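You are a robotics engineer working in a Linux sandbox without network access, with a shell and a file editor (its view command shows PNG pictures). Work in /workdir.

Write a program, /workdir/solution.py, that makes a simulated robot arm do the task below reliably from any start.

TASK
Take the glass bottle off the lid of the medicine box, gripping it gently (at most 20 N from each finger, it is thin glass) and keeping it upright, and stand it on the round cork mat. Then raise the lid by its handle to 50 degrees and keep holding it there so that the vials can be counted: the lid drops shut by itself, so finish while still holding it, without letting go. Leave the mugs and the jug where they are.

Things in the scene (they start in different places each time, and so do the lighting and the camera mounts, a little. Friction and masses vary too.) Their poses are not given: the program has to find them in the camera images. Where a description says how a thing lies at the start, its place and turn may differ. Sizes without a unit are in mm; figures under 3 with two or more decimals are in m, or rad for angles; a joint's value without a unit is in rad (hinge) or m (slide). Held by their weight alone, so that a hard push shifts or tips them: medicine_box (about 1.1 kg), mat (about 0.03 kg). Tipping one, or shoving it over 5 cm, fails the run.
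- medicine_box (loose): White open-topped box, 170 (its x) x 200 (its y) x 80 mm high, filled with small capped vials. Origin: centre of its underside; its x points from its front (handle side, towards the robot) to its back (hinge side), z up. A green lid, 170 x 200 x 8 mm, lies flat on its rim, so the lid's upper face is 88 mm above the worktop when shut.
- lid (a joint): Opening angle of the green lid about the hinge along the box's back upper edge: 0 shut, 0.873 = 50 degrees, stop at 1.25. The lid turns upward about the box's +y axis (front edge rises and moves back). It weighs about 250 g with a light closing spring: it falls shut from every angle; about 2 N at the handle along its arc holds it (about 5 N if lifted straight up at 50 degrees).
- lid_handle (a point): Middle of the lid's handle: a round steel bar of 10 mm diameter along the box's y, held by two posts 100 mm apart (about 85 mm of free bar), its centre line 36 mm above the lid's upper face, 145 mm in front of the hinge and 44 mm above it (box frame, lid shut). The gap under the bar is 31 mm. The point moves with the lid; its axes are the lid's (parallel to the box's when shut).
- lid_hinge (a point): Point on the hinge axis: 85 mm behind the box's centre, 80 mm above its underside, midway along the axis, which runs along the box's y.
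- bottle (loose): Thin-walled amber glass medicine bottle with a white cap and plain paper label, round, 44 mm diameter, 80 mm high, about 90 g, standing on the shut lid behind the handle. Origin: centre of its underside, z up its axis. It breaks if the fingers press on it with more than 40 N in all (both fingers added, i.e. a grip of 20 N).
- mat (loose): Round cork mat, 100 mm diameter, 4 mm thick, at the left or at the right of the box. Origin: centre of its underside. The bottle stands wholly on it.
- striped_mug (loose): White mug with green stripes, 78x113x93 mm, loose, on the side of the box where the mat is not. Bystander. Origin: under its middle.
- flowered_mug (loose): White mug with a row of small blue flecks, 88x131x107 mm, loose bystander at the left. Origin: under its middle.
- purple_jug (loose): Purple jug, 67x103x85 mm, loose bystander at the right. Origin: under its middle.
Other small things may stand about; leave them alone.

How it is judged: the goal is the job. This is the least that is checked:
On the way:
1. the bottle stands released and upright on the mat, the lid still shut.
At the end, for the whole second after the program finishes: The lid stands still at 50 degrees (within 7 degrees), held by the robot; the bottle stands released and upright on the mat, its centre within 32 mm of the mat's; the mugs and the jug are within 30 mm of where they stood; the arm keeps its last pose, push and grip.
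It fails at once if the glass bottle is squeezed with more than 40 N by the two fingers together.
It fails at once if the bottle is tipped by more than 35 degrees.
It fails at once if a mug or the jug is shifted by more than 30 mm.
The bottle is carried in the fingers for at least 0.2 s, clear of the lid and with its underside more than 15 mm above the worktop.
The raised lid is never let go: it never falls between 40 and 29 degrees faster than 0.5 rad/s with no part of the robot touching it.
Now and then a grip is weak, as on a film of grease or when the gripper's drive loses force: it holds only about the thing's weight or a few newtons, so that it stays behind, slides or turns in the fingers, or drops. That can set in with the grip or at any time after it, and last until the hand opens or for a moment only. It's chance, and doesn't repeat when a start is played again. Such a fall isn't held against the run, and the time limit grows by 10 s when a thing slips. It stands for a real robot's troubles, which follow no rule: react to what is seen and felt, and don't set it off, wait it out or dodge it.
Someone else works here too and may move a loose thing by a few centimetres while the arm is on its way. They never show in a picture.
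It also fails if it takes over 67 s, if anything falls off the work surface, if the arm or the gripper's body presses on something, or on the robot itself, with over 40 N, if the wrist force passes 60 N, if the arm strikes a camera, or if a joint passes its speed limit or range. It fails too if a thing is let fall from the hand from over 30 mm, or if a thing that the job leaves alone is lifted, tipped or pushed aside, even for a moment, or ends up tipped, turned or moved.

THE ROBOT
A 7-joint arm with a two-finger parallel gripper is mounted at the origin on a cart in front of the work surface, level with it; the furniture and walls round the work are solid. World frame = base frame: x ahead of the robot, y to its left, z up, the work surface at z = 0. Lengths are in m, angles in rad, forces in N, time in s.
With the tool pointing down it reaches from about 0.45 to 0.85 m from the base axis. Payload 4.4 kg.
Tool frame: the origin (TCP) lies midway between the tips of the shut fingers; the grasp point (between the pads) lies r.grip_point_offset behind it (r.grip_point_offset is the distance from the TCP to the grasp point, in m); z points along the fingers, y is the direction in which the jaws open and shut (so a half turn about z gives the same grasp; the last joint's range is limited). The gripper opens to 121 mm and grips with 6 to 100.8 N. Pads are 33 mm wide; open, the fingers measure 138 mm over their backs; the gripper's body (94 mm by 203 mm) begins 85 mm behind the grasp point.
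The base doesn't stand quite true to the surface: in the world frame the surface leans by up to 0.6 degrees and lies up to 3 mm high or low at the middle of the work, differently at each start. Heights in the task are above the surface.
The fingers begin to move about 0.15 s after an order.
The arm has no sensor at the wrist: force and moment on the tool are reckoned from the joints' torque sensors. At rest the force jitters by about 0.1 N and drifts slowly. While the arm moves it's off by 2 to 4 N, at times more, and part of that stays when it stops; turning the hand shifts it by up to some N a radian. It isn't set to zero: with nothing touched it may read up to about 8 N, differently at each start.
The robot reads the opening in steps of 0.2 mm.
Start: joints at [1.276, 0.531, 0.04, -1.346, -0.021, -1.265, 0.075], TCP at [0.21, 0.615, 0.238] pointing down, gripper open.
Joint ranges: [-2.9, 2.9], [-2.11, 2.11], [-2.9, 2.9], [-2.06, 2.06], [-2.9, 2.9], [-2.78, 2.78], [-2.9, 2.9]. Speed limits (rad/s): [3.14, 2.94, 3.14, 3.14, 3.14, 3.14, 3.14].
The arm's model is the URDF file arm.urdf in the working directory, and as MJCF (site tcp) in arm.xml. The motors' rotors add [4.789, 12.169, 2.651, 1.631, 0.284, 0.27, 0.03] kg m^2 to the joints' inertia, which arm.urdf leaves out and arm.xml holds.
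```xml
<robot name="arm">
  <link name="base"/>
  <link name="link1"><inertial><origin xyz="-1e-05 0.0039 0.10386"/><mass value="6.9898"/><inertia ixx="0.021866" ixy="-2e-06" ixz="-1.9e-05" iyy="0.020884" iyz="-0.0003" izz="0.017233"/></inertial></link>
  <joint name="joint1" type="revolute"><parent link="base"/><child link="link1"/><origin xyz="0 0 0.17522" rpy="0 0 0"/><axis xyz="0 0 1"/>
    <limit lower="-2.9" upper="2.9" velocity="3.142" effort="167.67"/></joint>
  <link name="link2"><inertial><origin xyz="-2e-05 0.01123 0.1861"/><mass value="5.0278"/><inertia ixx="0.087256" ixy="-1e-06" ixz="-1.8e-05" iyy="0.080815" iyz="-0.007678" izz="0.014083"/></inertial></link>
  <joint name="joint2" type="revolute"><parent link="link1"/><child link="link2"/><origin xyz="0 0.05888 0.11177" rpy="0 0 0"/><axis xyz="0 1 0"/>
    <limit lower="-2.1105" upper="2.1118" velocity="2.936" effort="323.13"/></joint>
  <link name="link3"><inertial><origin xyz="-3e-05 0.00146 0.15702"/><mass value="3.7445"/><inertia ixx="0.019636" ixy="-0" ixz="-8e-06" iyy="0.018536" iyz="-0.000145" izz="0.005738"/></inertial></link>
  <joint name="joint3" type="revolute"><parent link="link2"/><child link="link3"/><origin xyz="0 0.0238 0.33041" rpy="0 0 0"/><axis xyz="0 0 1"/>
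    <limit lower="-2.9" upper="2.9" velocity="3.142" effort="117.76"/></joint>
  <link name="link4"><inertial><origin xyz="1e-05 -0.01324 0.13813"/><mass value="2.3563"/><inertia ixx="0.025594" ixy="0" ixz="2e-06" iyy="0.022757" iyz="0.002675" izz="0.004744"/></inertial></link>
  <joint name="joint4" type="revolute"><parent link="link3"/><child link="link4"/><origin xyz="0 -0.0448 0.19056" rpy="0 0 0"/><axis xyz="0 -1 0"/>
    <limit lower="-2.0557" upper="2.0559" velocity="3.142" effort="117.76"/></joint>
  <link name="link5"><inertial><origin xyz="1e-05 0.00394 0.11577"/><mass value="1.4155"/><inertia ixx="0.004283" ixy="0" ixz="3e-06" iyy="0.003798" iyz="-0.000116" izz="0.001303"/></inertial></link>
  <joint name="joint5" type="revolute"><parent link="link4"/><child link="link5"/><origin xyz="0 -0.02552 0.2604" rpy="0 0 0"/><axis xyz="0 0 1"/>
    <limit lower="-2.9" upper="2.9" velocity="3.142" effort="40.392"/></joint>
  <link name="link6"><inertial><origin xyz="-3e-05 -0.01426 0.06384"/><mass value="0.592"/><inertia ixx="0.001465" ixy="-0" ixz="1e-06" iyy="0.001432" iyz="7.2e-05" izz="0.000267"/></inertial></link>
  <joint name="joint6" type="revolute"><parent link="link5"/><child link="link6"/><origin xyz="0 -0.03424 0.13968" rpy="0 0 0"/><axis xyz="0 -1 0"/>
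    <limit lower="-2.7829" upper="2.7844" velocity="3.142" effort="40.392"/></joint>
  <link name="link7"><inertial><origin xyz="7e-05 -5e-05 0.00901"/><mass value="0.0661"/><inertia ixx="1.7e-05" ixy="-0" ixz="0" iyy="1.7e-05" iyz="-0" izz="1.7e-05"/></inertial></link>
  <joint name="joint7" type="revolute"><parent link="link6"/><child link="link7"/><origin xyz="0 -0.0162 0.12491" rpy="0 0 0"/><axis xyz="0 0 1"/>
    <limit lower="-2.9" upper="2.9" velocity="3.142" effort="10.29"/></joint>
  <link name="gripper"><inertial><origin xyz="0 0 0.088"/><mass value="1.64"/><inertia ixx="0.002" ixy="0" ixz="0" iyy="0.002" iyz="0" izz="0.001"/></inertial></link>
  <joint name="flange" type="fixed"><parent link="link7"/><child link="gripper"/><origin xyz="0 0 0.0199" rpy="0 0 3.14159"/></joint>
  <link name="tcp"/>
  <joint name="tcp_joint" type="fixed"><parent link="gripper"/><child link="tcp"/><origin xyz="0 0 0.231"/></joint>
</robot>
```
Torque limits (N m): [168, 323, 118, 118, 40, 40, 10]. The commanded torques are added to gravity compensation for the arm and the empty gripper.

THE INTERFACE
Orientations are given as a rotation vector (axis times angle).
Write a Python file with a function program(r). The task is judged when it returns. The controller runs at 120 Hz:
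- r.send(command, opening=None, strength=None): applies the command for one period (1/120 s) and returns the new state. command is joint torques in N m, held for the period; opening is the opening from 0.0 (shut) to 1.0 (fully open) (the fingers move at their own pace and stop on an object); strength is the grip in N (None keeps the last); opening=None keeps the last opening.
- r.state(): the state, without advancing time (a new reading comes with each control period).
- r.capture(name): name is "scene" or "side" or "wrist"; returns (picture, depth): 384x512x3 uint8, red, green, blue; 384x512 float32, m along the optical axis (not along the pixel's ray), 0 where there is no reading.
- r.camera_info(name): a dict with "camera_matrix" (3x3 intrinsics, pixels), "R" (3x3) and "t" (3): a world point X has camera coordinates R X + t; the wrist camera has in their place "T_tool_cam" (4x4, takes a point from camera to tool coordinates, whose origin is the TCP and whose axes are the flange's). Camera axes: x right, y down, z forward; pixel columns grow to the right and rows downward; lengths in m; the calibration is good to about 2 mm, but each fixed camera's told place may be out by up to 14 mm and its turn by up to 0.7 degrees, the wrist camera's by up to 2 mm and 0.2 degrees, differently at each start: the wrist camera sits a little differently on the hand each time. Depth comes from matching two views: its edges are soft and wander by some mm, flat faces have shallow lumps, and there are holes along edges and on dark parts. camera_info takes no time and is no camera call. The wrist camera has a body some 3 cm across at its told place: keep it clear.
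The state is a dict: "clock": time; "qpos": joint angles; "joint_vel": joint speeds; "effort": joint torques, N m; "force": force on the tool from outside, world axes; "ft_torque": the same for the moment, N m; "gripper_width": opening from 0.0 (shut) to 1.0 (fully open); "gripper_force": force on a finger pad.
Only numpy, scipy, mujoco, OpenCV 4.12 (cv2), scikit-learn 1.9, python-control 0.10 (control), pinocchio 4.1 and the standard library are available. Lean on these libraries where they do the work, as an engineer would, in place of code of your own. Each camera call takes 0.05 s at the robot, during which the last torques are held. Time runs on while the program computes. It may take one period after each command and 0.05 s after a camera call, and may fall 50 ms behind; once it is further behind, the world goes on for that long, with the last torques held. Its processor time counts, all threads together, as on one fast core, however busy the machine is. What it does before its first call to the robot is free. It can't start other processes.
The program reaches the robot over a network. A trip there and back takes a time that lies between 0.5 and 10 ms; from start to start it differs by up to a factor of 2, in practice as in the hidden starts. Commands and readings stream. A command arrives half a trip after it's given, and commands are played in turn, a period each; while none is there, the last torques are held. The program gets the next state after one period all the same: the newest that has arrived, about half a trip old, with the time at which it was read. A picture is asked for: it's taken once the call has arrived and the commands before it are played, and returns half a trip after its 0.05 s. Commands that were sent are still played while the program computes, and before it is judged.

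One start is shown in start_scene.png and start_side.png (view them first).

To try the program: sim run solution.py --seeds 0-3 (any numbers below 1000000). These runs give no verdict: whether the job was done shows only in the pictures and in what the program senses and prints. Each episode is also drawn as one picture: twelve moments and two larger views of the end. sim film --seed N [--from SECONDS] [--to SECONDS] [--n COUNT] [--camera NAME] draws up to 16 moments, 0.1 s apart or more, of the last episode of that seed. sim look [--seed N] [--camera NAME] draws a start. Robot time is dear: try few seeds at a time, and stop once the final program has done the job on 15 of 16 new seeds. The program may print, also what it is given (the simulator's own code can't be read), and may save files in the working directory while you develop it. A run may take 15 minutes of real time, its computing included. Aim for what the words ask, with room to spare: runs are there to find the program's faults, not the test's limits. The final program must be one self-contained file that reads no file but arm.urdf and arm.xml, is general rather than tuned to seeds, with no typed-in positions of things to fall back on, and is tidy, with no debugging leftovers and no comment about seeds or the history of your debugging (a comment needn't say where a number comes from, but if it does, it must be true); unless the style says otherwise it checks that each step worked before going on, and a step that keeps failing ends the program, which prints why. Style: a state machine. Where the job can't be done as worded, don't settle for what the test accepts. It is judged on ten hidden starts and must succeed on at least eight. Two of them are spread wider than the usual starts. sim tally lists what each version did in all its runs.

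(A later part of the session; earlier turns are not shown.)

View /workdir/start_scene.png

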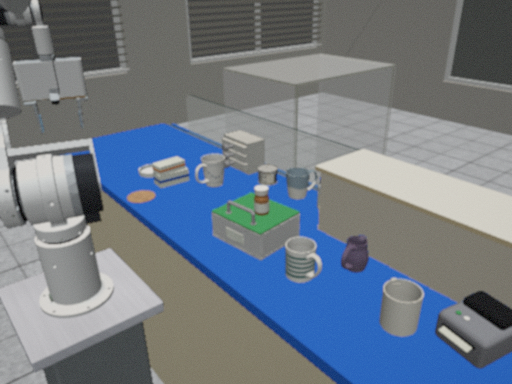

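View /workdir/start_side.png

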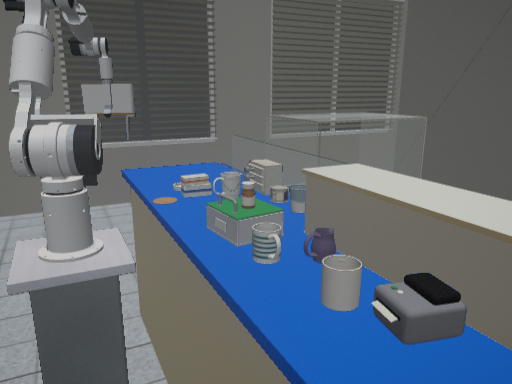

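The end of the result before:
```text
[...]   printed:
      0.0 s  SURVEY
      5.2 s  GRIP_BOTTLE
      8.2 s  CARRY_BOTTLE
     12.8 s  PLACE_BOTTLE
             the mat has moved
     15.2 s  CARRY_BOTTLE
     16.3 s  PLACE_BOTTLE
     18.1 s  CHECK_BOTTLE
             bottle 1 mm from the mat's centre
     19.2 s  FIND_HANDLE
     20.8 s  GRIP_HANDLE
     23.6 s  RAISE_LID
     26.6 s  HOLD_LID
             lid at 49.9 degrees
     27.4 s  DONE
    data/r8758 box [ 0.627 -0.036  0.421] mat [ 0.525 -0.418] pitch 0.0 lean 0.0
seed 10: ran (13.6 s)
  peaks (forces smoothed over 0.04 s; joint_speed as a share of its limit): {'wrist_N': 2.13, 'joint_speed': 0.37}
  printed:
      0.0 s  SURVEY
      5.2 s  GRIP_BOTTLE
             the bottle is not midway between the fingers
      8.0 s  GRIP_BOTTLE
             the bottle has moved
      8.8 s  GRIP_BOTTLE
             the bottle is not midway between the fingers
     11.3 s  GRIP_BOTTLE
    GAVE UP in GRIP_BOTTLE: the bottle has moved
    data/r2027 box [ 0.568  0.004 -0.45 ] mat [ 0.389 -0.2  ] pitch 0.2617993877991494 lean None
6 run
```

```bash
cd /workdir; python3 sheet.py 6668 3 12; cp m.png m2.png; python3 sheet.py 8758 12 18; python3 -c "
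from off import *
for n in ('6668','2027','0318','6371'):
  L,caps=load(n)
  for c in caps:
    if c[7] and c[3]['gripper_width']>.5 and c[3]['clock']<12: print(n,'%.1f'%c[3]['clock'],c[7],view(c).standing_bottle(c[7][0],.08))
for n in ('6371','0318','4306','8758'):
  L,caps=load(n);print(n,'slide',L[:,21].min(),L[:,21].max(),'gf max',L[:,19].max(), 'last slide',L[-1,21])
"; python3 lg.py 8758 12.7 16.5 15
```

View /workdir/m2.png

View /workdir/m.png

```text
6668 4.5 (array([0.56644913, 0.01419236]), np.float32(0.08773528)) Bottle(xy=array([0.56657662, 0.01428056]), base=np.float32(0.087086186))
6668 5.5 (array([0.56657662, 0.01428056]), np.float32(0.087086186)) Bottle(xy=array([0.57653402, 0.01286024]), base=np.float32(0.085493624))
6668 6.8 (array([0.57653402, 0.01286024]), np.float32(0.085493624)) Bottle(xy=array([0.5665525 , 0.01435278]), base=np.float32(0.08717856))
6668 7.3 (array([0.5665525 , 0.01435278]), np.float32(0.08717856)) Bottle(xy=array([0.56651767, 0.01435279]), base=np.float32(0.08722572))
6668 8.3 (array([0.56651767, 0.01435279]), np.float32(0.08722572)) Bottle(xy=array([0.57682076, 0.01309421]), base=np.float32(0.08545463))
6668 9.6 (array([0.57682076, 0.01309421]), np.float32(0.08545463)) Bottle(xy=array([0.56654559, 0.01420419]), base=np.float32(0.087201536))
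2027 6.2 (array([0.56540696, 0.00191254]), np.float32(0.08819716)) Bottle(xy=array([0.5669093 , 0.00132405]), base=np.float32(0.08879247))
2027 7.2 (array([0.5669093 , 0.00132405]), np.float32(0.08879247)) Bottle(xy=array([ 0.57423373, -0.00504378]), base=np.float32(0.08784069))
2027 8.8 (array([ 0.57423373, -0.00504378]), np.float32(0.08784069)) Bottle(xy=array([0.56658365, 0.00126835]), base=np.float32(0.08894111))
2027 9.5 (array([0.56658365, 0.00126835]), np.float32(0.08894111)) Bottle(xy=array([0.56702235, 0.0012913 ]), base=np.float32(0.088860855))
2027 10.6 (array([0.56702235, 0.0012913 ]), np.float32(0.088860855)) Bottle(xy=array([ 0.57418536, -0.0051487 ]), base=np.float32(0.08767563))
0318 4.3 (array([0.62651366, 0.02979965]), np.float32(0.08829819)) Bottle(xy=array([0.6271982 , 0.02937474]), base=np.float32(0.088431194))
0318 5.4 (array([0.6271982 , 0.02937474]), np.float32(0.088431194)) Bottle(xy=array([0.63186334, 0.02897922]), base=np.float32(0.08792199))
0318 11.9 (array([0.41598554, 0.1773564 ]), 0.004) Bottle(xy=array([0.41579483, 0.17795213]), base=np.float32(0.0042541325))
6371 6.2 (array([ 0.60101611, -0.01532694]), np.float32(0.08776493)) Bottle(xy=array([ 0.60119941, -0.01612226]), base=np.float32(0.08771379))
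6371 7.3 (array([ 0.60119941, -0.01612226]), np.float32(0.08771379)) Bottle(xy=array([ 0.60370679, -0.01678958]), base=np.float32(0.08758122))
6371 slide -0.07258954604164036 1.4516898528758246 gf max 14.549121335148811 last slide 1.0726509118299394
0318 slide -0.397233271338511 0.5528177273798202 gf max 14.509063445439097 last slide 0.13708533994681582
4306 slide -0.3318739852646545 0.16056181727417893 gf max 14.393565952777863 last slide -0.18667199509068977
8758 slide -0.006095676075318357 1.7248242043725084 gf max 15.272524505853653 last slide 1.2174272609767471
12.72 [ 547.6 -407.6  256.8] err [ 0.1  0.2 -0.1] F [-3.1 -3.1 -2.3] w 43.7 gf 14.0 cmd 0 slide 0.0
12.90 [ 547.6 -407.6  256.8] err [ 0.1  0.2 -0.1] F [-3.5 -3.7 -2.3] w 43.7 gf 14.0 cmd 0 slide 0.0
13.07 [ 547.5 -407.7  256.7] err [ 0.3  0.2 -0.2] F [-3.1 -2.8 -2.8] w 43.7 gf 14.0 cmd 0 slide 0.0
13.25 [ 546.5 -408.5  257.2] err [ 0.4 -0.5  0.3] F [-3.3 -3.6 -4. ] w 43.7 gf 14.0 cmd 0 slide 0.0
13.43 [ 544.5 -408.3  257.1] err [-0.3  0.1  0.2] F [-3.9 -3.3 -3.1] w 43.7 gf 14.0 cmd 0 slide 0.1
13.60 [ 544.  -408.2  257.2] err [-0.2  0.3  0.2] F [-5.3 -3.2 -3.8] w 43.7 gf 14.0 cmd 0 slide 0.1
13.72 [ 544.  -408.2  257.2] err [-0.2  0.3  0.3] F [-5.  -3.7 -3.8] w 43.7 gf 14.0 cmd 0 slide 0.1
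13.90 [ 543.7 -407.9  250.9] err [-0.5  0.6 -0.3] F [-5.1 -3.2 -2.5] w 43.7 gf 14.0 cmd 0 slide 0.1
14.07 [ 544.2 -408.   226.9] err [ 0.   0.5 -1.6] F [-4.9 -2.7 -1.3] w 43.7 gf 14.0 cmd 0 slide 0.0
14.25 [ 544.7 -407.8  186.5] err [ 0.5  0.7 -2.3] F [-5.4 -3.1 -1.8] w 43.7 gf 14.0 cmd 0 slide 0.1
14.43 [ 544.4 -408.2  137.8] err [ 0.1  0.3 -2.5] F [-4.7 -4.9 -2.6] w 43.7 gf 14.0 cmd 0 slide 0.1
14.55 [ 544.2 -408.4  105.2] err [ 0.   0.1 -2.1] F [-3.9 -2.2 -3.3] w 43.7 gf 14.0 cmd 0 slide 0.1
14.72 [ 544.3 -408.4   70.6] err [ 0.1  0.1 -1.2] F [-5.7 -3.2 -4.1] w 43.7 gf 14.0 cmd 0 slide 0.1
14.90 [ 544.3 -408.2   54.3] err [ 0.1  0.3 -0.3] F [-4.2 -2.9 -3. ] w 43.7 gf 14.0 cmd 0 slide 0.1
15.07 [ 544.4 -408.3   52.3] err [0.2 0.2 0.4] F [-4.9 -3.2 -2.3] w 43.7 gf 14.0 cmd 0 slide 0.0
15.31 [ 544.4 -408.4   56. ] err [ 0.2  0.1 -0.9] F [-5.1 -3.8 -5.7] w 43.7 gf 14.0 cmd 0 slide 0.1
15.48 [ 544.2 -408.9   74.6] err [-0.  -0.4  1.2] F [-4.3 -5.1 -0.2] w 43.7 gf 14.0 cmd 0 slide 0.1
15.66 [ 544.  -409.    74.6] err [ 0.1 -0.3  0.7] F [-3.1 -3.1 -3.1] w 43.7 gf 14.0 cmd 0 slide 0.0
15.78 [ 540.6 -410.5   74. ] err [-0.8 -0.5  0. ] F [-5.5 -2.3 -4. ] w 43.7 gf 14.0 cmd 0 slide 0.0
15.96 [ 533.2 -414.4   73.9] err [-0.8 -0.7 -0.1] F [-4.7 -3.1 -2.2] w 43.7 gf 14.0 cmd 0 slide 0.0
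16.13 [ 526.8 -417.5   73.8] err [-0.6 -0.4 -0.1] F [-7.6 -2.6 -3.1] w 43.7 gf 14.0 cmd 0 slide 0.1
16.31 [ 525.4 -418.1   73.8] err [-0.4 -0.2 -0.1] F [-7.1 -2.2 -2.6] w 43.7 gf 14.0 cmd 0 slide 0.0
```

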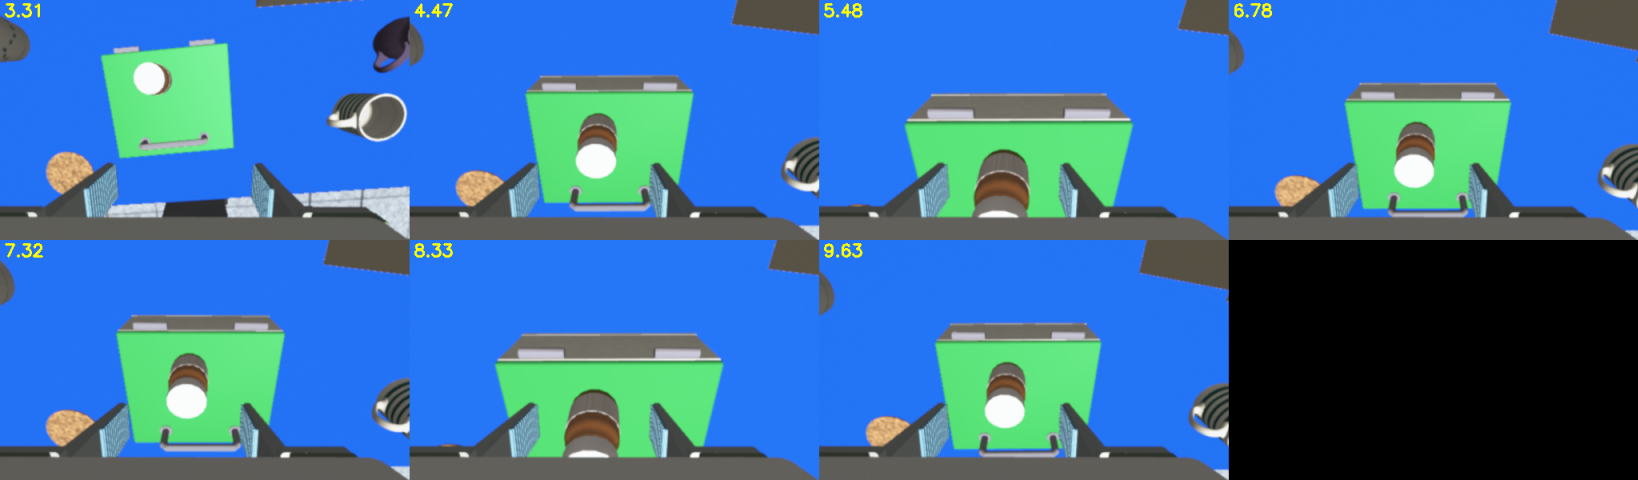

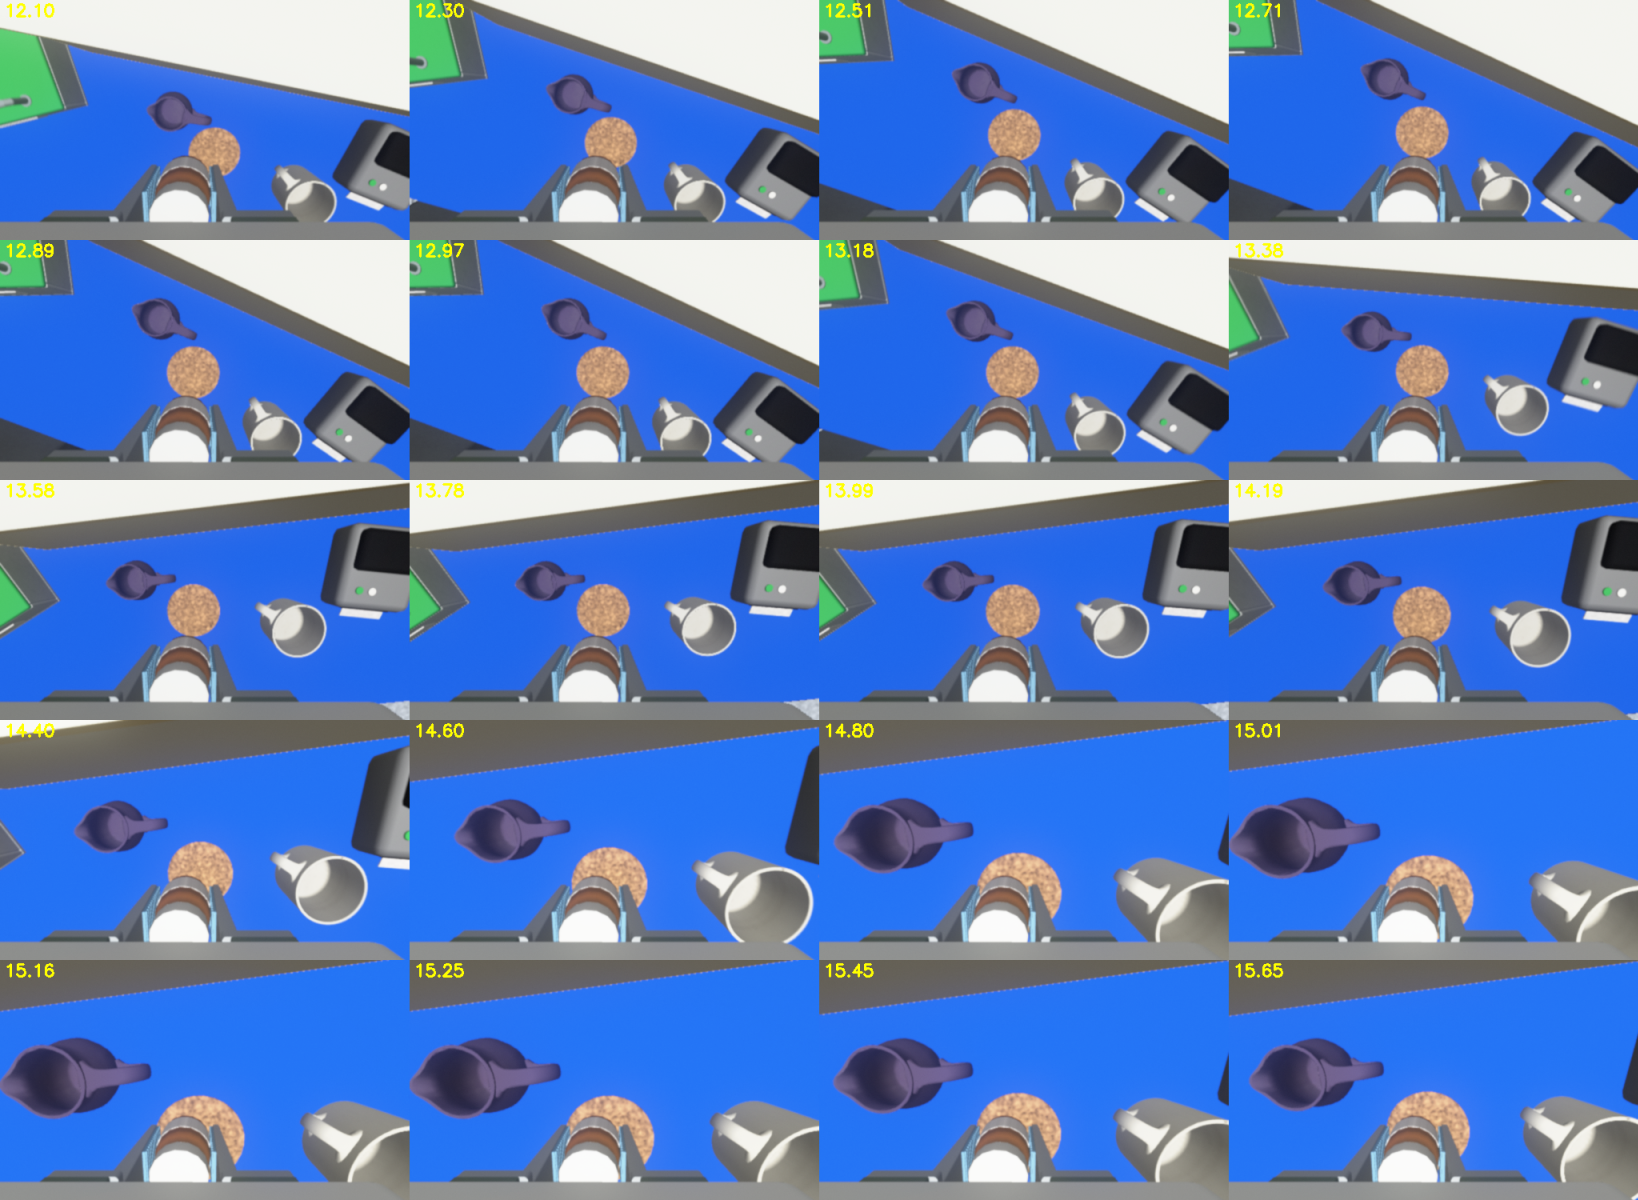

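```bash
cd /workdir; python3 - <<'E'
s=open('solution.py').read()
def rep(a,b):
    global s
    assert s.count(a)==1,(s.count(a),a)
    s=s.replace(a,b)
def span(a,b,new):
    global s
    i=s.index(a); j=s.index(b,i); s=s[:i]+new+s[j:]

rep("import CubicSpline\n","import CubicSpline\nfrom scipy.ndimage import uniform_filter1d\n")
rep("CLEARANCE = 0.018\n","CLEARANCE, LEAST_CLEARANCE = 0.018, 0.004   # round the hand: wanted, and still accepted\nCARRY_GAP = 0.020               # under the carried bottle\n")
rep("MAX_FAILURES = 4","MAX_SLIDE = 0.006               # of a thing in the fingers\nMAX_FAILURES = 5                # in any one state")
rep('''def sweep(start, end):
    """Path u -> pose that is straight in cylinder coordinates, so that it swings round the base."""''','''def sweep(start, end, bulge=0.0):
    """Path u -> pose that swings round the base, its middle `bulge` farther out."""''')
rep("""        c = a + u * (b - a)
""","""        c = a + u * (b - a)
        c[0] += bulge * np.sin(np.pi * u)
""")
rep('''    def command(self''','''    def joint_path(self, path):
        """Spline u -> joint angles from here along a path, or None if some of it is out of reach."""
        knots, joints = np.linspace(0, 1, 21), [self.q]
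        for u in knots[1:]:
            joints.append(self.solve(path(u), joints[-1]))
            if joints[-1] is None:
                return None
        return CubicSpline(knots, joints)

    def command(self''')
span("        knots = np.linspace(0, 1, 17)","        def track(",'''        spline = self.joint_path(path)
        if spline is None:
            raise StepFailed(f"the way to {path(1.0)[:3].round(3)} is out of reach")
        duration = max(duration, 1.875 * np.abs(spline(spline.x, 1)).max() / self.JOINT_SPEED)

''')
rep("""        self.force = self.state["force"].copy()
""","""        self.force, self.pad_force = self.state["force"].copy(), 0.0
""")
rep("""        self.force += 0.4 * (self.state["force"] - self.force)
""","""        self.force += 0.4 * (self.state["force"] - self.force)
        self.pad_force += 0.2 * (self.state["gripper_force"] - self.pad_force)
""")
rep('''    def kinematics(self''','''    @property
    def grip_is_firm(self):
        return self.pad_force > 0.5 * self.strength

    def kinematics(self''')

span("class Obstacles:","def hand_clearance",'''class Obstacles:
    """Height map of what stands on the worktop."""

    CELL = 0.008
    CORNER = np.array([0.25, -0.9])
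    SHAPE = (100, 225)

    def __init__(self):
        self.centres = (np.moveaxis(np.indices(self.SHAPE), 0, 2) + 0.5) * self.CELL + self.CORNER
        self.seen = np.full(self.SHAPE, -np.inf)
        self.furniture = np.full(self.SHAPE, -np.inf)

    def highest(self, view, mask):
        cells = np.floor((view.points[mask, :2] - self.CORNER) / self.CELL).astype(int)
        inside = np.all((cells >= 0) & (cells < self.SHAPE), axis=1)
        grid = np.full(self.SHAPE, -np.inf)
        np.maximum.at(grid, tuple(cells[inside].T), view.height[mask][inside].astype(float))
        return grid

    def set_furniture(self, view, hand):
        """From a fixed camera: what is taller than the things, well away from the robot."""
        tall = view.between(0.20, 0.40) & (distance(view.points, hand) > 0.25)
        self.furniture = self.highest(view, shrink(tall & (distance(view.points, (0, 0)) > 0.5), 1))

    def update(self, view):
        """Add a wrist view. A cell is lowered only if bare worktop is seen all round it."""
        step = cv2.morphologyEx(np.where(view.valid, view.depth, cv2.medianBlur(view.depth, 5)),
                                cv2.MORPH_GRADIENT, np.ones((3, 3), np.uint8))
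        mask = view.between(-0.02, 0.40) & (step < 0.015) & ~grow(view.hand, 12)
        mask[1::2] = False
        grid = self.highest(view, mask)
        bare = shrink(np.abs(grid) < 0.012, 1)
        self.seen = np.where(bare, grid, np.maximum(self.seen, grid))

    def forget_bottle(self, xy):
        self.seen[distance(self.centres, xy) < BOTTLE_RADIUS + 0.016] = 0.0

    def on_worktop(self, xy):
        """Whether the worktop, or something on it, has been seen round a place."""
        return np.isfinite(self.seen[distance(self.centres, xy) < 2 * BOTTLE_RADIUS]).mean() > 0.95

    def tops(self, box, widen=0):
        """Points (x, y, height) on top of everything; the box is put in from its pose.

        All else is widened by `widen` cells.
        """
        grid = np.maximum(np.maximum(self.seen, self.furniture), 0)
        grid[outside_rectangle(in_box_frame(box, self.centres), LID_HALF) < 0.014] = 0
        grid = cv2.dilate(grid, np.ones((2 * widen + 1,) * 2, np.uint8))
        lid = [(x, y, LID_TOP) for x in np.linspace(-LID_HALF[0], LID_HALF[0] + 0.008, 19)
               for y in np.linspace(-LID_HALF[1], LID_HALF[1], 21)]
        bar = [HINGE + HINGE_TO_BAR + (x, y, BAR_DIAMETER / 2)
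               for x in (-BAR_DIAMETER / 2, BAR_DIAMETER / 2)
               for y in np.linspace(-BAR_HALF_LENGTH, BAR_HALF_LENGTH, 15)]
        model = np.vstack([lid, bar])
        model[:, :2] = model[:, :2] @ turn(box.yaw).T + box.xy
        return np.vstack([np.c_[self.centres[grid > 0.012], grid[grid > 0.012]], model])


''')
span("    def tops(self, bottle_xy):","    def find_bottle",'''    def tops(self, widen=0):
        """The obstacles' tops in world coordinates."""
        tops = self.obstacles.tops(self.box, widen)
        tops[:, 2] += np.c_[tops[:, :2], np.ones(len(tops))] @ self.worktop
        return tops

    # ------------------------------------------------------------ finding the things

    def survey(self):
        """Place the box roughly with a fixed camera, then look beside it and at it with the wrist."""
        tries = self.failures[State.SURVEY]
        self.arm.hold(0.0)
        view = View(self.arm, "scene", self.worktop)
        if not tries:
            self.obstacles.set_furniture(view, self.arm.pose)
        rough = view.rough_box()
        if rough is None:
            rough = View(self.arm, "side", self.worktop).rough_box()
        if rough is None:
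            raise StepFailed("the fixed cameras do not show the box", State.SURVEY)
        for side in (1, -1):
            if self.mat is None:
                beside = np.array([rough[0] - 0.05, side * (0.3 + 0.08 * (tries % 3))])
                self.look_down_on(beside, SURVEY_HEIGHT, State.SURVEY)
        view = self.look_down_on(rough, SURVEY_HEIGHT - 0.03 + 0.02 * tries, State.SURVEY)
        worktop = view.worktop()
        if worktop is None:
            raise StepFailed("the worktop does not show round the box", State.SURVEY)
        self.worktop = worktop
        view.set_worktop(worktop)
        self.box = view.box(self.box)
        if self.box is None or self.mat is None:
            raise StepFailed("the box or the mat was not found", State.SURVEY)
        self.bottle = view.standing_bottle(self.box.xy, 0.12)
        if self.bottle is None:
            raise StepFailed("no bottle stands on the lid", State.SURVEY)
        return State.GRIP_BOTTLE

''')
rep("        state, failures = State.SURVEY, Counter()\n","        state = State.SURVEY\n")
rep("                failures[state] += 1\n                if failure.resume is None or failures[state]","                self.failures[state] += 1\n                if failure.resume is None or self.failures[state]")
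rep("        self.obstacles = Obstacles()\n","        self.failures = Counter()\n        self.obstacles = Obstacles()\n")
rep("""        tops = self.tops(self.bottle.xy)
        plans = []""","""        self.obstacles.forget_bottle(self.bottle.xy)
        tops = self.tops()
        plans = []""")
rep("np.radians([0, 5, 10, 15]):","np.radians([0, 4, 8, 12, 16, 20]):")
rep("""        if clearance < 0.004:
            raise StepFailed("no room or no reach for the hand at the bottle""","""        if clearance < LEAST_CLEARANCE:
            raise StepFailed("no room or no reach for the hand at the bottle""")
span("    def bottle_shift(self):","    def support_at",'''    def grip_bottle(self):
        self.plan_bottle_grip()
        self.arm.opening, self.arm.strength = self.opening, BOTTLE_GRIP

        def grip(above=0.0):
            return self.bottle_pose(self.bottle.xy, self.bottle.base + above, self.yaw, self.pitch)

        hover = BOTTLE_HEIGHT - BOTTLE_TIP_HEIGHT + 0.025
        if self.bottle.base + hover < TRAVEL_HEIGHT - 0.03:
            self.go(grip(TRAVEL_HEIGHT - self.bottle.base), State.FIND_BOTTLE)
        self.go(grip(hover), State.FIND_BOTTLE)

        view = self.look()
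        self.note(view)
        bottle = view.standing_bottle(self.bottle.xy, 0.08)
        if bottle is None:
            raise StepFailed("the bottle is not where it was", State.FIND_BOTTLE)
        shift, self.bottle = distance(bottle.xy, self.bottle.xy), bottle
        if shift > 0.008:
            raise StepFailed("the bottle has moved", State.GRIP_BOTTLE)

        self.go(grip(), State.FIND_BOTTLE, speed=0.11)
        if not self.bottle_is_between_fingers():
            self.rise(TRAVEL_HEIGHT)
            raise StepFailed("the bottle is not midway between the fingers", State.GRIP_BOTTLE)
        self.arm.set_fingers(0.0, BOTTLE_GRIP)
        self.cap_level, self.slide = self.cap_above_tips(), 0.0
        if (abs(self.arm.width - 2 * BOTTLE_RADIUS) > 0.003 or not self.arm.grip_is_firm
                or self.cap_level is None):
            raise StepFailed("the fingers have no firm hold of the bottle", State.FIND_BOTTLE)
        self.obstacles.forget_bottle(self.bottle.xy)
        return State.CARRY_BOTTLE

    def bottle_is_between_fingers(self):
        """Whether the bottle's wall shows where it should; the hand itself hides the cap."""
        self.arm.hold(0.05)
        local = self.between_fingers(self.opening / 2 - 0.008)
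        points = local @ orientation(self.arm.pose).T + self.arm.pose[:3]
        wall = (points[:, 2] > self.arm.pose[2]) & (points[:, 2] < self.arm.pose[2] + 0.03)
        return (wall.sum() > 40 and abs(np.median(local[wall, 1])) < 0.006
                and abs(np.median(distance(points[wall], self.bottle.xy)) - BOTTLE_RADIUS) < 0.005)

    def held_bottle_xy(self):
        return self.arm.pose[:2] + PAD_MIDDLE * np.tan(self.pitch) * turn(self.arm.pose[3])[:, 0]

    def cap_above_tips(self):
        """Level of the top of the bottle in the hand above the TCP; None if it is not there."""
        points = self.between_fingers(0.012)
        if len(points) < 40:
            return None
        return np.percentile(points @ [np.sin(self.pitch), 0, -np.cos(self.pitch)], 95)

    def measure_bottle_slide(self):
        level = self.cap_above_tips()
        self.slide = self.cap_level - (level or 0.0)

    def watch_bottle(self, _):
        """Reason to stop if the bottle is sliding or gone: by feel, and now and then by sight."""
        if self.arm.width < 2 * BOTTLE_RADIUS - 0.003 or not self.arm.grip_is_firm:
            return "the grip on the bottle has given way"
        if self.arm.clock - self.last_check > 0.12:
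            self.measure_bottle_slide()
            if self.slide > MAX_SLIDE:
                return f"the bottle slid {1000 * self.slide:.0f} mm in the fingers"
        return None

    def carry(self, path, duration):
        reason = self.arm.follow(path, duration, self.watch_bottle)
        if reason:
            raise StepFailed(reason, State.RESCUE_BOTTLE)

    def carry_to_level(self, z):
        way = abs(z - self.arm.pose[2])
        if way > 0.0005:
            self.carry(sweep(self.arm.pose, at_level(self.arm.pose, z)), 0.1 + 2.3 * np.sqrt(way))

    def plan_carry(self, goal):
        """The lowest of a few ways to above the goal that pass over everything; it never climbs."""
        tops = self.tops(widen=2)
        steps = np.linspace(0, 1, 41)
        step_length = max(distance(self.arm.pose, goal) * steps[1], 0.001)
        ways = []
        for bulge in np.array([0.0, -0.15, 0.15]) * distance(self.arm.pose, goal):
            plain = sweep(self.arm.pose, goal, bulge)
            levels = np.array([self.free_level(plain(u), tops) for u in steps])
            levels = np.maximum.accumulate(np.maximum(levels, goal[2] + CARRY_GAP)[::-1])[::-1]
            for slope in (1.0, 0.0):
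                ramp = slope * step_length * np.arange(len(steps))
                ramped = np.maximum.accumulate(levels + ramp) - ramp
                delayed = np.r_[np.full(3, ramped[0]), ramped[:-3]]
                smooth = uniform_filter1d(delayed, 7, mode="nearest")
                ways.append((smooth.mean() + 0.1 * abs(bulge), plain, CubicSpline(steps, smooth)))
            self.arm.hold(0.0)
        for _, plain, level in sorted(ways, key=lambda way: way[0]):
            def path(u):
                return at_level(plain(u), level(u))
            if self.arm.joint_path(path) is not None:
                return path
        raise StepFailed("every way to the mat is out of reach", State.RESCUE_BOTTLE)

    @staticmethod
    def free_level(pose, tops):
        """Lowest level of the TCP at which the bottle and the hand are clear of all below."""
        local = np.abs((tops[:, :2] - pose[:2]) @ turn(pose[3]))
        near = np.all(local < np.add(BODY_HALF, CLEARANCE), axis=1)
        under_bottle = np.hypot(*local[near].T) < BOTTLE_RADIUS + FINGER_THICKNESS + 0.012
        return CARRY_GAP + max(tops[near][under_bottle, 2].max(initial=0) + BOTTLE_TIP_HEIGHT,
                               tops[near, 2].max(initial=0) + BODY_FRONT + 0.01)

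    def carry_bottle(self):
        clearance, yaw = self.best_yaw(self.mat, MAT_TOP, self.pitch, RELEASE_OPENING, self.tops(),
                                       azimuth(self.mat), 0.03)
        if clearance < LEAST_CLEARANCE:
            raise StepFailed("no room or no reach for the hand at the mat", State.RESCUE_BOTTLE)
        path = self.plan_carry(self.bottle_pose(self.mat, MAT_TOP, yaw, self.pitch))
        length = np.linalg.norm(np.diff([path(u)[:3] for u in np.linspace(0, 1, 9)], axis=0),
                                axis=1).sum()
        self.carry_to_level(path(0.0)[2])
        self.carry(path, max(0.5 + length / 0.2, 1.2 * np.sqrt(abs(yaw - self.arm.pose[3]))))
        return State.PLACE_BOTTLE

    def mat_is_below(self):
        """Look past the held bottle; False if the mat does not show."""
        view = self.look(0.03)
        self.obstacles.update(view)
        self.obstacles.forget_bottle(self.held_bottle_xy())
        mat = view.mat()
        if mat is None:
            return False
        shift, self.mat = distance(mat, self.mat), mat
        if shift > 0.008:
            raise StepFailed("the mat has moved", State.CARRY_BOTTLE)
        return True

    def place_bottle(self):
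        if not self.mat_is_below():
            self.carry_to_level(self.arm.pose[2] + 0.08)
            if not self.mat_is_below():
                raise StepFailed("the mat is not under the bottle", State.RESCUE_BOTTLE)
        goal = self.bottle_pose(self.mat, MAT_TOP, self.arm.pose[3], self.pitch)
        if hand_clearance(goal, RELEASE_OPENING, self.tops()) < LEAST_CLEARANCE:
            raise StepFailed("something is in the hand's way at the mat", State.CARRY_BOTTLE)
        if self.arm.pose[2] > goal[2] + 2 * CARRY_GAP:
            self.carry_to_level(goal[2] + CARRY_GAP)
            self.mat_is_below()
        self.set_down(Bottle(self.mat, MAT_TOP))
        return State.CHECK_BOTTLE

    def set_down(self, place):
        """Lower the bottle until it is felt to stand, and let go."""
        pose = self.bottle_pose(*place, self.arm.pose[3], self.pitch)
        near = at_level(pose, min(self.arm.pose[2], pose[2] + max(self.slide, 0) + 0.005))
        if not self.arm.move(near, 0.15, force_limit=8.0):
            self.arm.move(at_level(pose, pose[2] - 0.001), 0.03, force_limit=5.0)
        self.arm.set_fingers(RELEASE_OPENING)
        self.bottle = place

    def rescue_bottle(self):
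        """Stand a badly held bottle on the nearest free, flat spot, to grip it afresh."""
        here = self.held_bottle_xy()
        self.arm.hold(0.0)
        self.measure_bottle_slide()
        if self.slide >= self.cap_level or self.arm.width < CAP_RADIUS:
            self.bottle = Bottle(here, 0.0)
            return State.FIND_BOTTLE
        underside = self.height() - BOTTLE_TIP_HEIGHT - self.slide
        tops = self.tops()
        tops = tops[distance(tops, here) < 0.3]
        spots = here + 0.008 * (np.indices((25, 25)).reshape(2, -1).T - 12)
        for xy in spots[np.argsort(distance(spots, here))]:
            base = self.support_at(xy)
            if base is None or base > underside + 0.004:
                continue
            pose = self.bottle_pose(xy, base, self.arm.pose[3], self.pitch)
            higher = tops[tops[:, 2] > pose[2] - BOTTLE_TIP_HEIGHT + 0.008]
            if (distance(higher, xy).min(initial=1) > BOTTLE_RADIUS + 0.008
                    and hand_clearance(pose, RELEASE_OPENING, higher) > LEAST_CLEARANCE
                    and (base > 0 or self.obstacles.on_worktop(xy))
                    and self.arm.solve(pose) is not None):
                self.arm.move(at_level(pose, self.arm.pose[2]), 0.2)
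                self.set_down(Bottle(xy, base))
                return State.FIND_BOTTLE
        raise StepFailed("there is no free spot to stand the bottle on")

''')
rep("tips = xy - 0.02 * np.tan","tips = xy - PAD_MIDDLE * np.tan")
rep("BODY_HALF, BODY_FRONT =","PAD_MIDDLE = 0.020              # behind the TCP\nBODY_HALF, BODY_FRONT =")
rep("""        if abs(self.arm.width - BAR_DIAMETER) > 0.004:
            return "the bar slipped out of the grip\"""","""        if abs(self.arm.width - BAR_DIAMETER) > 0.004 or not self.arm.grip_is_firm:
            return "the grip on the bar has given way\"""")
rep("if self.slide > 0.006:","if self.slide > MAX_SLIDE:")
rep("""        if abs(self.arm.width - BAR_DIAMETER) > 0.003:
            raise StepFailed("the fingers did not close on the bar\"""","""        if abs(self.arm.width - BAR_DIAMETER) > 0.003 or not self.arm.grip_is_firm:
            raise StepFailed("the fingers have no firm hold of the bar\"""")
open('solution.py','w').write(s)
E
cat > an3.py <<'E'
from off import *
import cv2
np.set_printoptions(precision=3,suppress=True,linewidth=200)
maps=[]
for n,pitch in (('6668',15),('2027',15),('0318',15),('6371',5),('4306',0),('8758',0)):
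    L,caps=load(n);j=S.Job(R());j.arm=arm;j.pitch=np.radians(pitch);arm.hold=lambda t:0;j.opening=.1
    home=S.Arm(R()).pose
    k=(L[:,20]==0)&(np.convolve(L[:,19]>5,np.ones(20),'same')>=20); print(n,'pad force',k.any() and (L[k,19].min(),L[k,19].max()))
    lv=[];done=False
    for c in caps[1:]:
        v=view(c);w=c[3]['gripper_width']*121
        if c[0]=='scene': j.obstacles.set_furniture(v,home);continue
        p,Rm,_=arm.kinematics(c[3]['qpos']);arm.pose=np.r_[p,S.Rotation.from_matrix(Rm*[1,-1,-1]).as_euler('ZYX')];arm.q=c[3]['qpos']
        if w>60 and p[2]>.15 and not lv: j.obstacles.update(v)
        if w>95 and p[2]<.12 and not done:
            j.bottle=S.Bottle(*c[7]);j.box=S.Box(*c[5]);j.mat=c[6];j.worktop=c[4]
            local=j.between_fingers(.042);P=local@Rm.T+p;wall=(P[:,2]>p[2])&(P[:,2]<p[2]+.03)
            print('  wall',wall.sum(),np.median(local[wall,1]).round(4),np.median(S.distance(P[wall],j.bottle.xy)).round(4),j.bottle_is_between_fingers())
            t=time.time();j.plan_bottle_grip();t1=time.time()
            cl,yaw=j.best_yaw(j.mat,.004,j.pitch,.068,j.tops(),S.azimuth(j.mat),.03);path=j.plan_carry(j.bottle_pose(j.mat,.004,yaw,j.pitch))
            print('  plan',np.degrees(j.pitch),j.opening,cl,'t',round(t1-t,3),round(time.time()-t1,3),np.array([path(u)[2] for u in np.linspace(0,1,11)]))
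            im=np.zeros((400,600,3),np.uint8);px=lambda p:(int(300-p[1]*500),int((1.0-p[0])*500))
            im[:]=0
            for cc in j.obstacles.centres[np.isfinite(j.obstacles.seen)]: cv2.circle(im,px(cc),2,(50,50,50),-1)
            for tp in j.tops(): cv2.circle(im,px(tp),2,cv2.applyColorMap(np.uint8([[min(255,tp[2]*1100)]]),cv2.COLORMAP_TURBO)[0,0].tolist(),-1)
            for u in np.linspace(0,1,30): cv2.circle(im,px(path(u)),2,(255,255,255),-1)
            cv2.circle(im,px(j.mat),25,(0,128,255));maps.append(im);done=True;j.pitch=np.radians(pitch)
        if 40<w<46: lv.append(j.cap_above_tips())
    if lv: print('  cap level',np.min(lv),np.max(lv))
cv2.imwrite('m.png',np.vstack([np.hstack(maps[:3]),np.hstack(maps[3:6])]))
E
python3 an3.py
```

View /workdir/m.png

```text
6668 pad force False
  wall 434 0.0016 0.022 True
  plan 12.000000000000002 0.1 0.03 t 0.05 0.026 [0.124 0.124 0.124 0.124 0.124 0.124 0.114 0.089 0.061 0.044 0.041]
2027 pad force False
  wall 426 0.0026 0.021 True
  plan 16.0 0.1 0.03 t 0.033 0.032 [0.123 0.123 0.123 0.123 0.123 0.123 0.113 0.089 0.063 0.043 0.039]
0318 pad force (np.float64(13.99360355688259), np.float64(14.00341585278511))
  wall 443 0.0024 0.0226 True
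  plan 12.000000000000002 0.1 0.03 t 0.027 0.029 [0.167 0.167 0.167 0.167 0.166 0.153 0.128 0.102 0.077 0.053 0.042]
  cap level 0.06708253620979186 0.06741309666033819
6371 pad force (np.float64(13.995108604431152), np.float64(14.00466039776802))
  wall 309 0.0038 0.0222 True
  plan 4.0 0.1 0.018340095527760076 t 0.014 0.034 [0.128 0.128 0.128 0.128 0.128 0.128 0.123 0.103 0.077 0.058 0.053]
  cap level 0.06610623610531609 0.0664064642284384
4306 pad force (np.float64(13.994547575712204), np.float64(14.002398401498795))
  wall 240 0.0041 0.0225 True
  plan 0.0 0.1 0.03 t 0.007 0.033 [0.138 0.138 0.132 0.121 0.095 0.054 0.039 0.039 0.039 0.039 0.039]
  cap level 0.06499983609913687 0.0653163786320724
8758 pad force (np.float64(13.98895125836134), np.float64(14.002785980701447))
  wall 244 0.0036 0.0225 True
  plan 0.0 0.1 0.028594985336972897 t 0.008 0.038 [0.253 0.253 0.253 0.253 0.251 0.231 0.194 0.163 0.153 0.15  0.138]
  cap level 0.06462702502148067 0.06492447794946914
```

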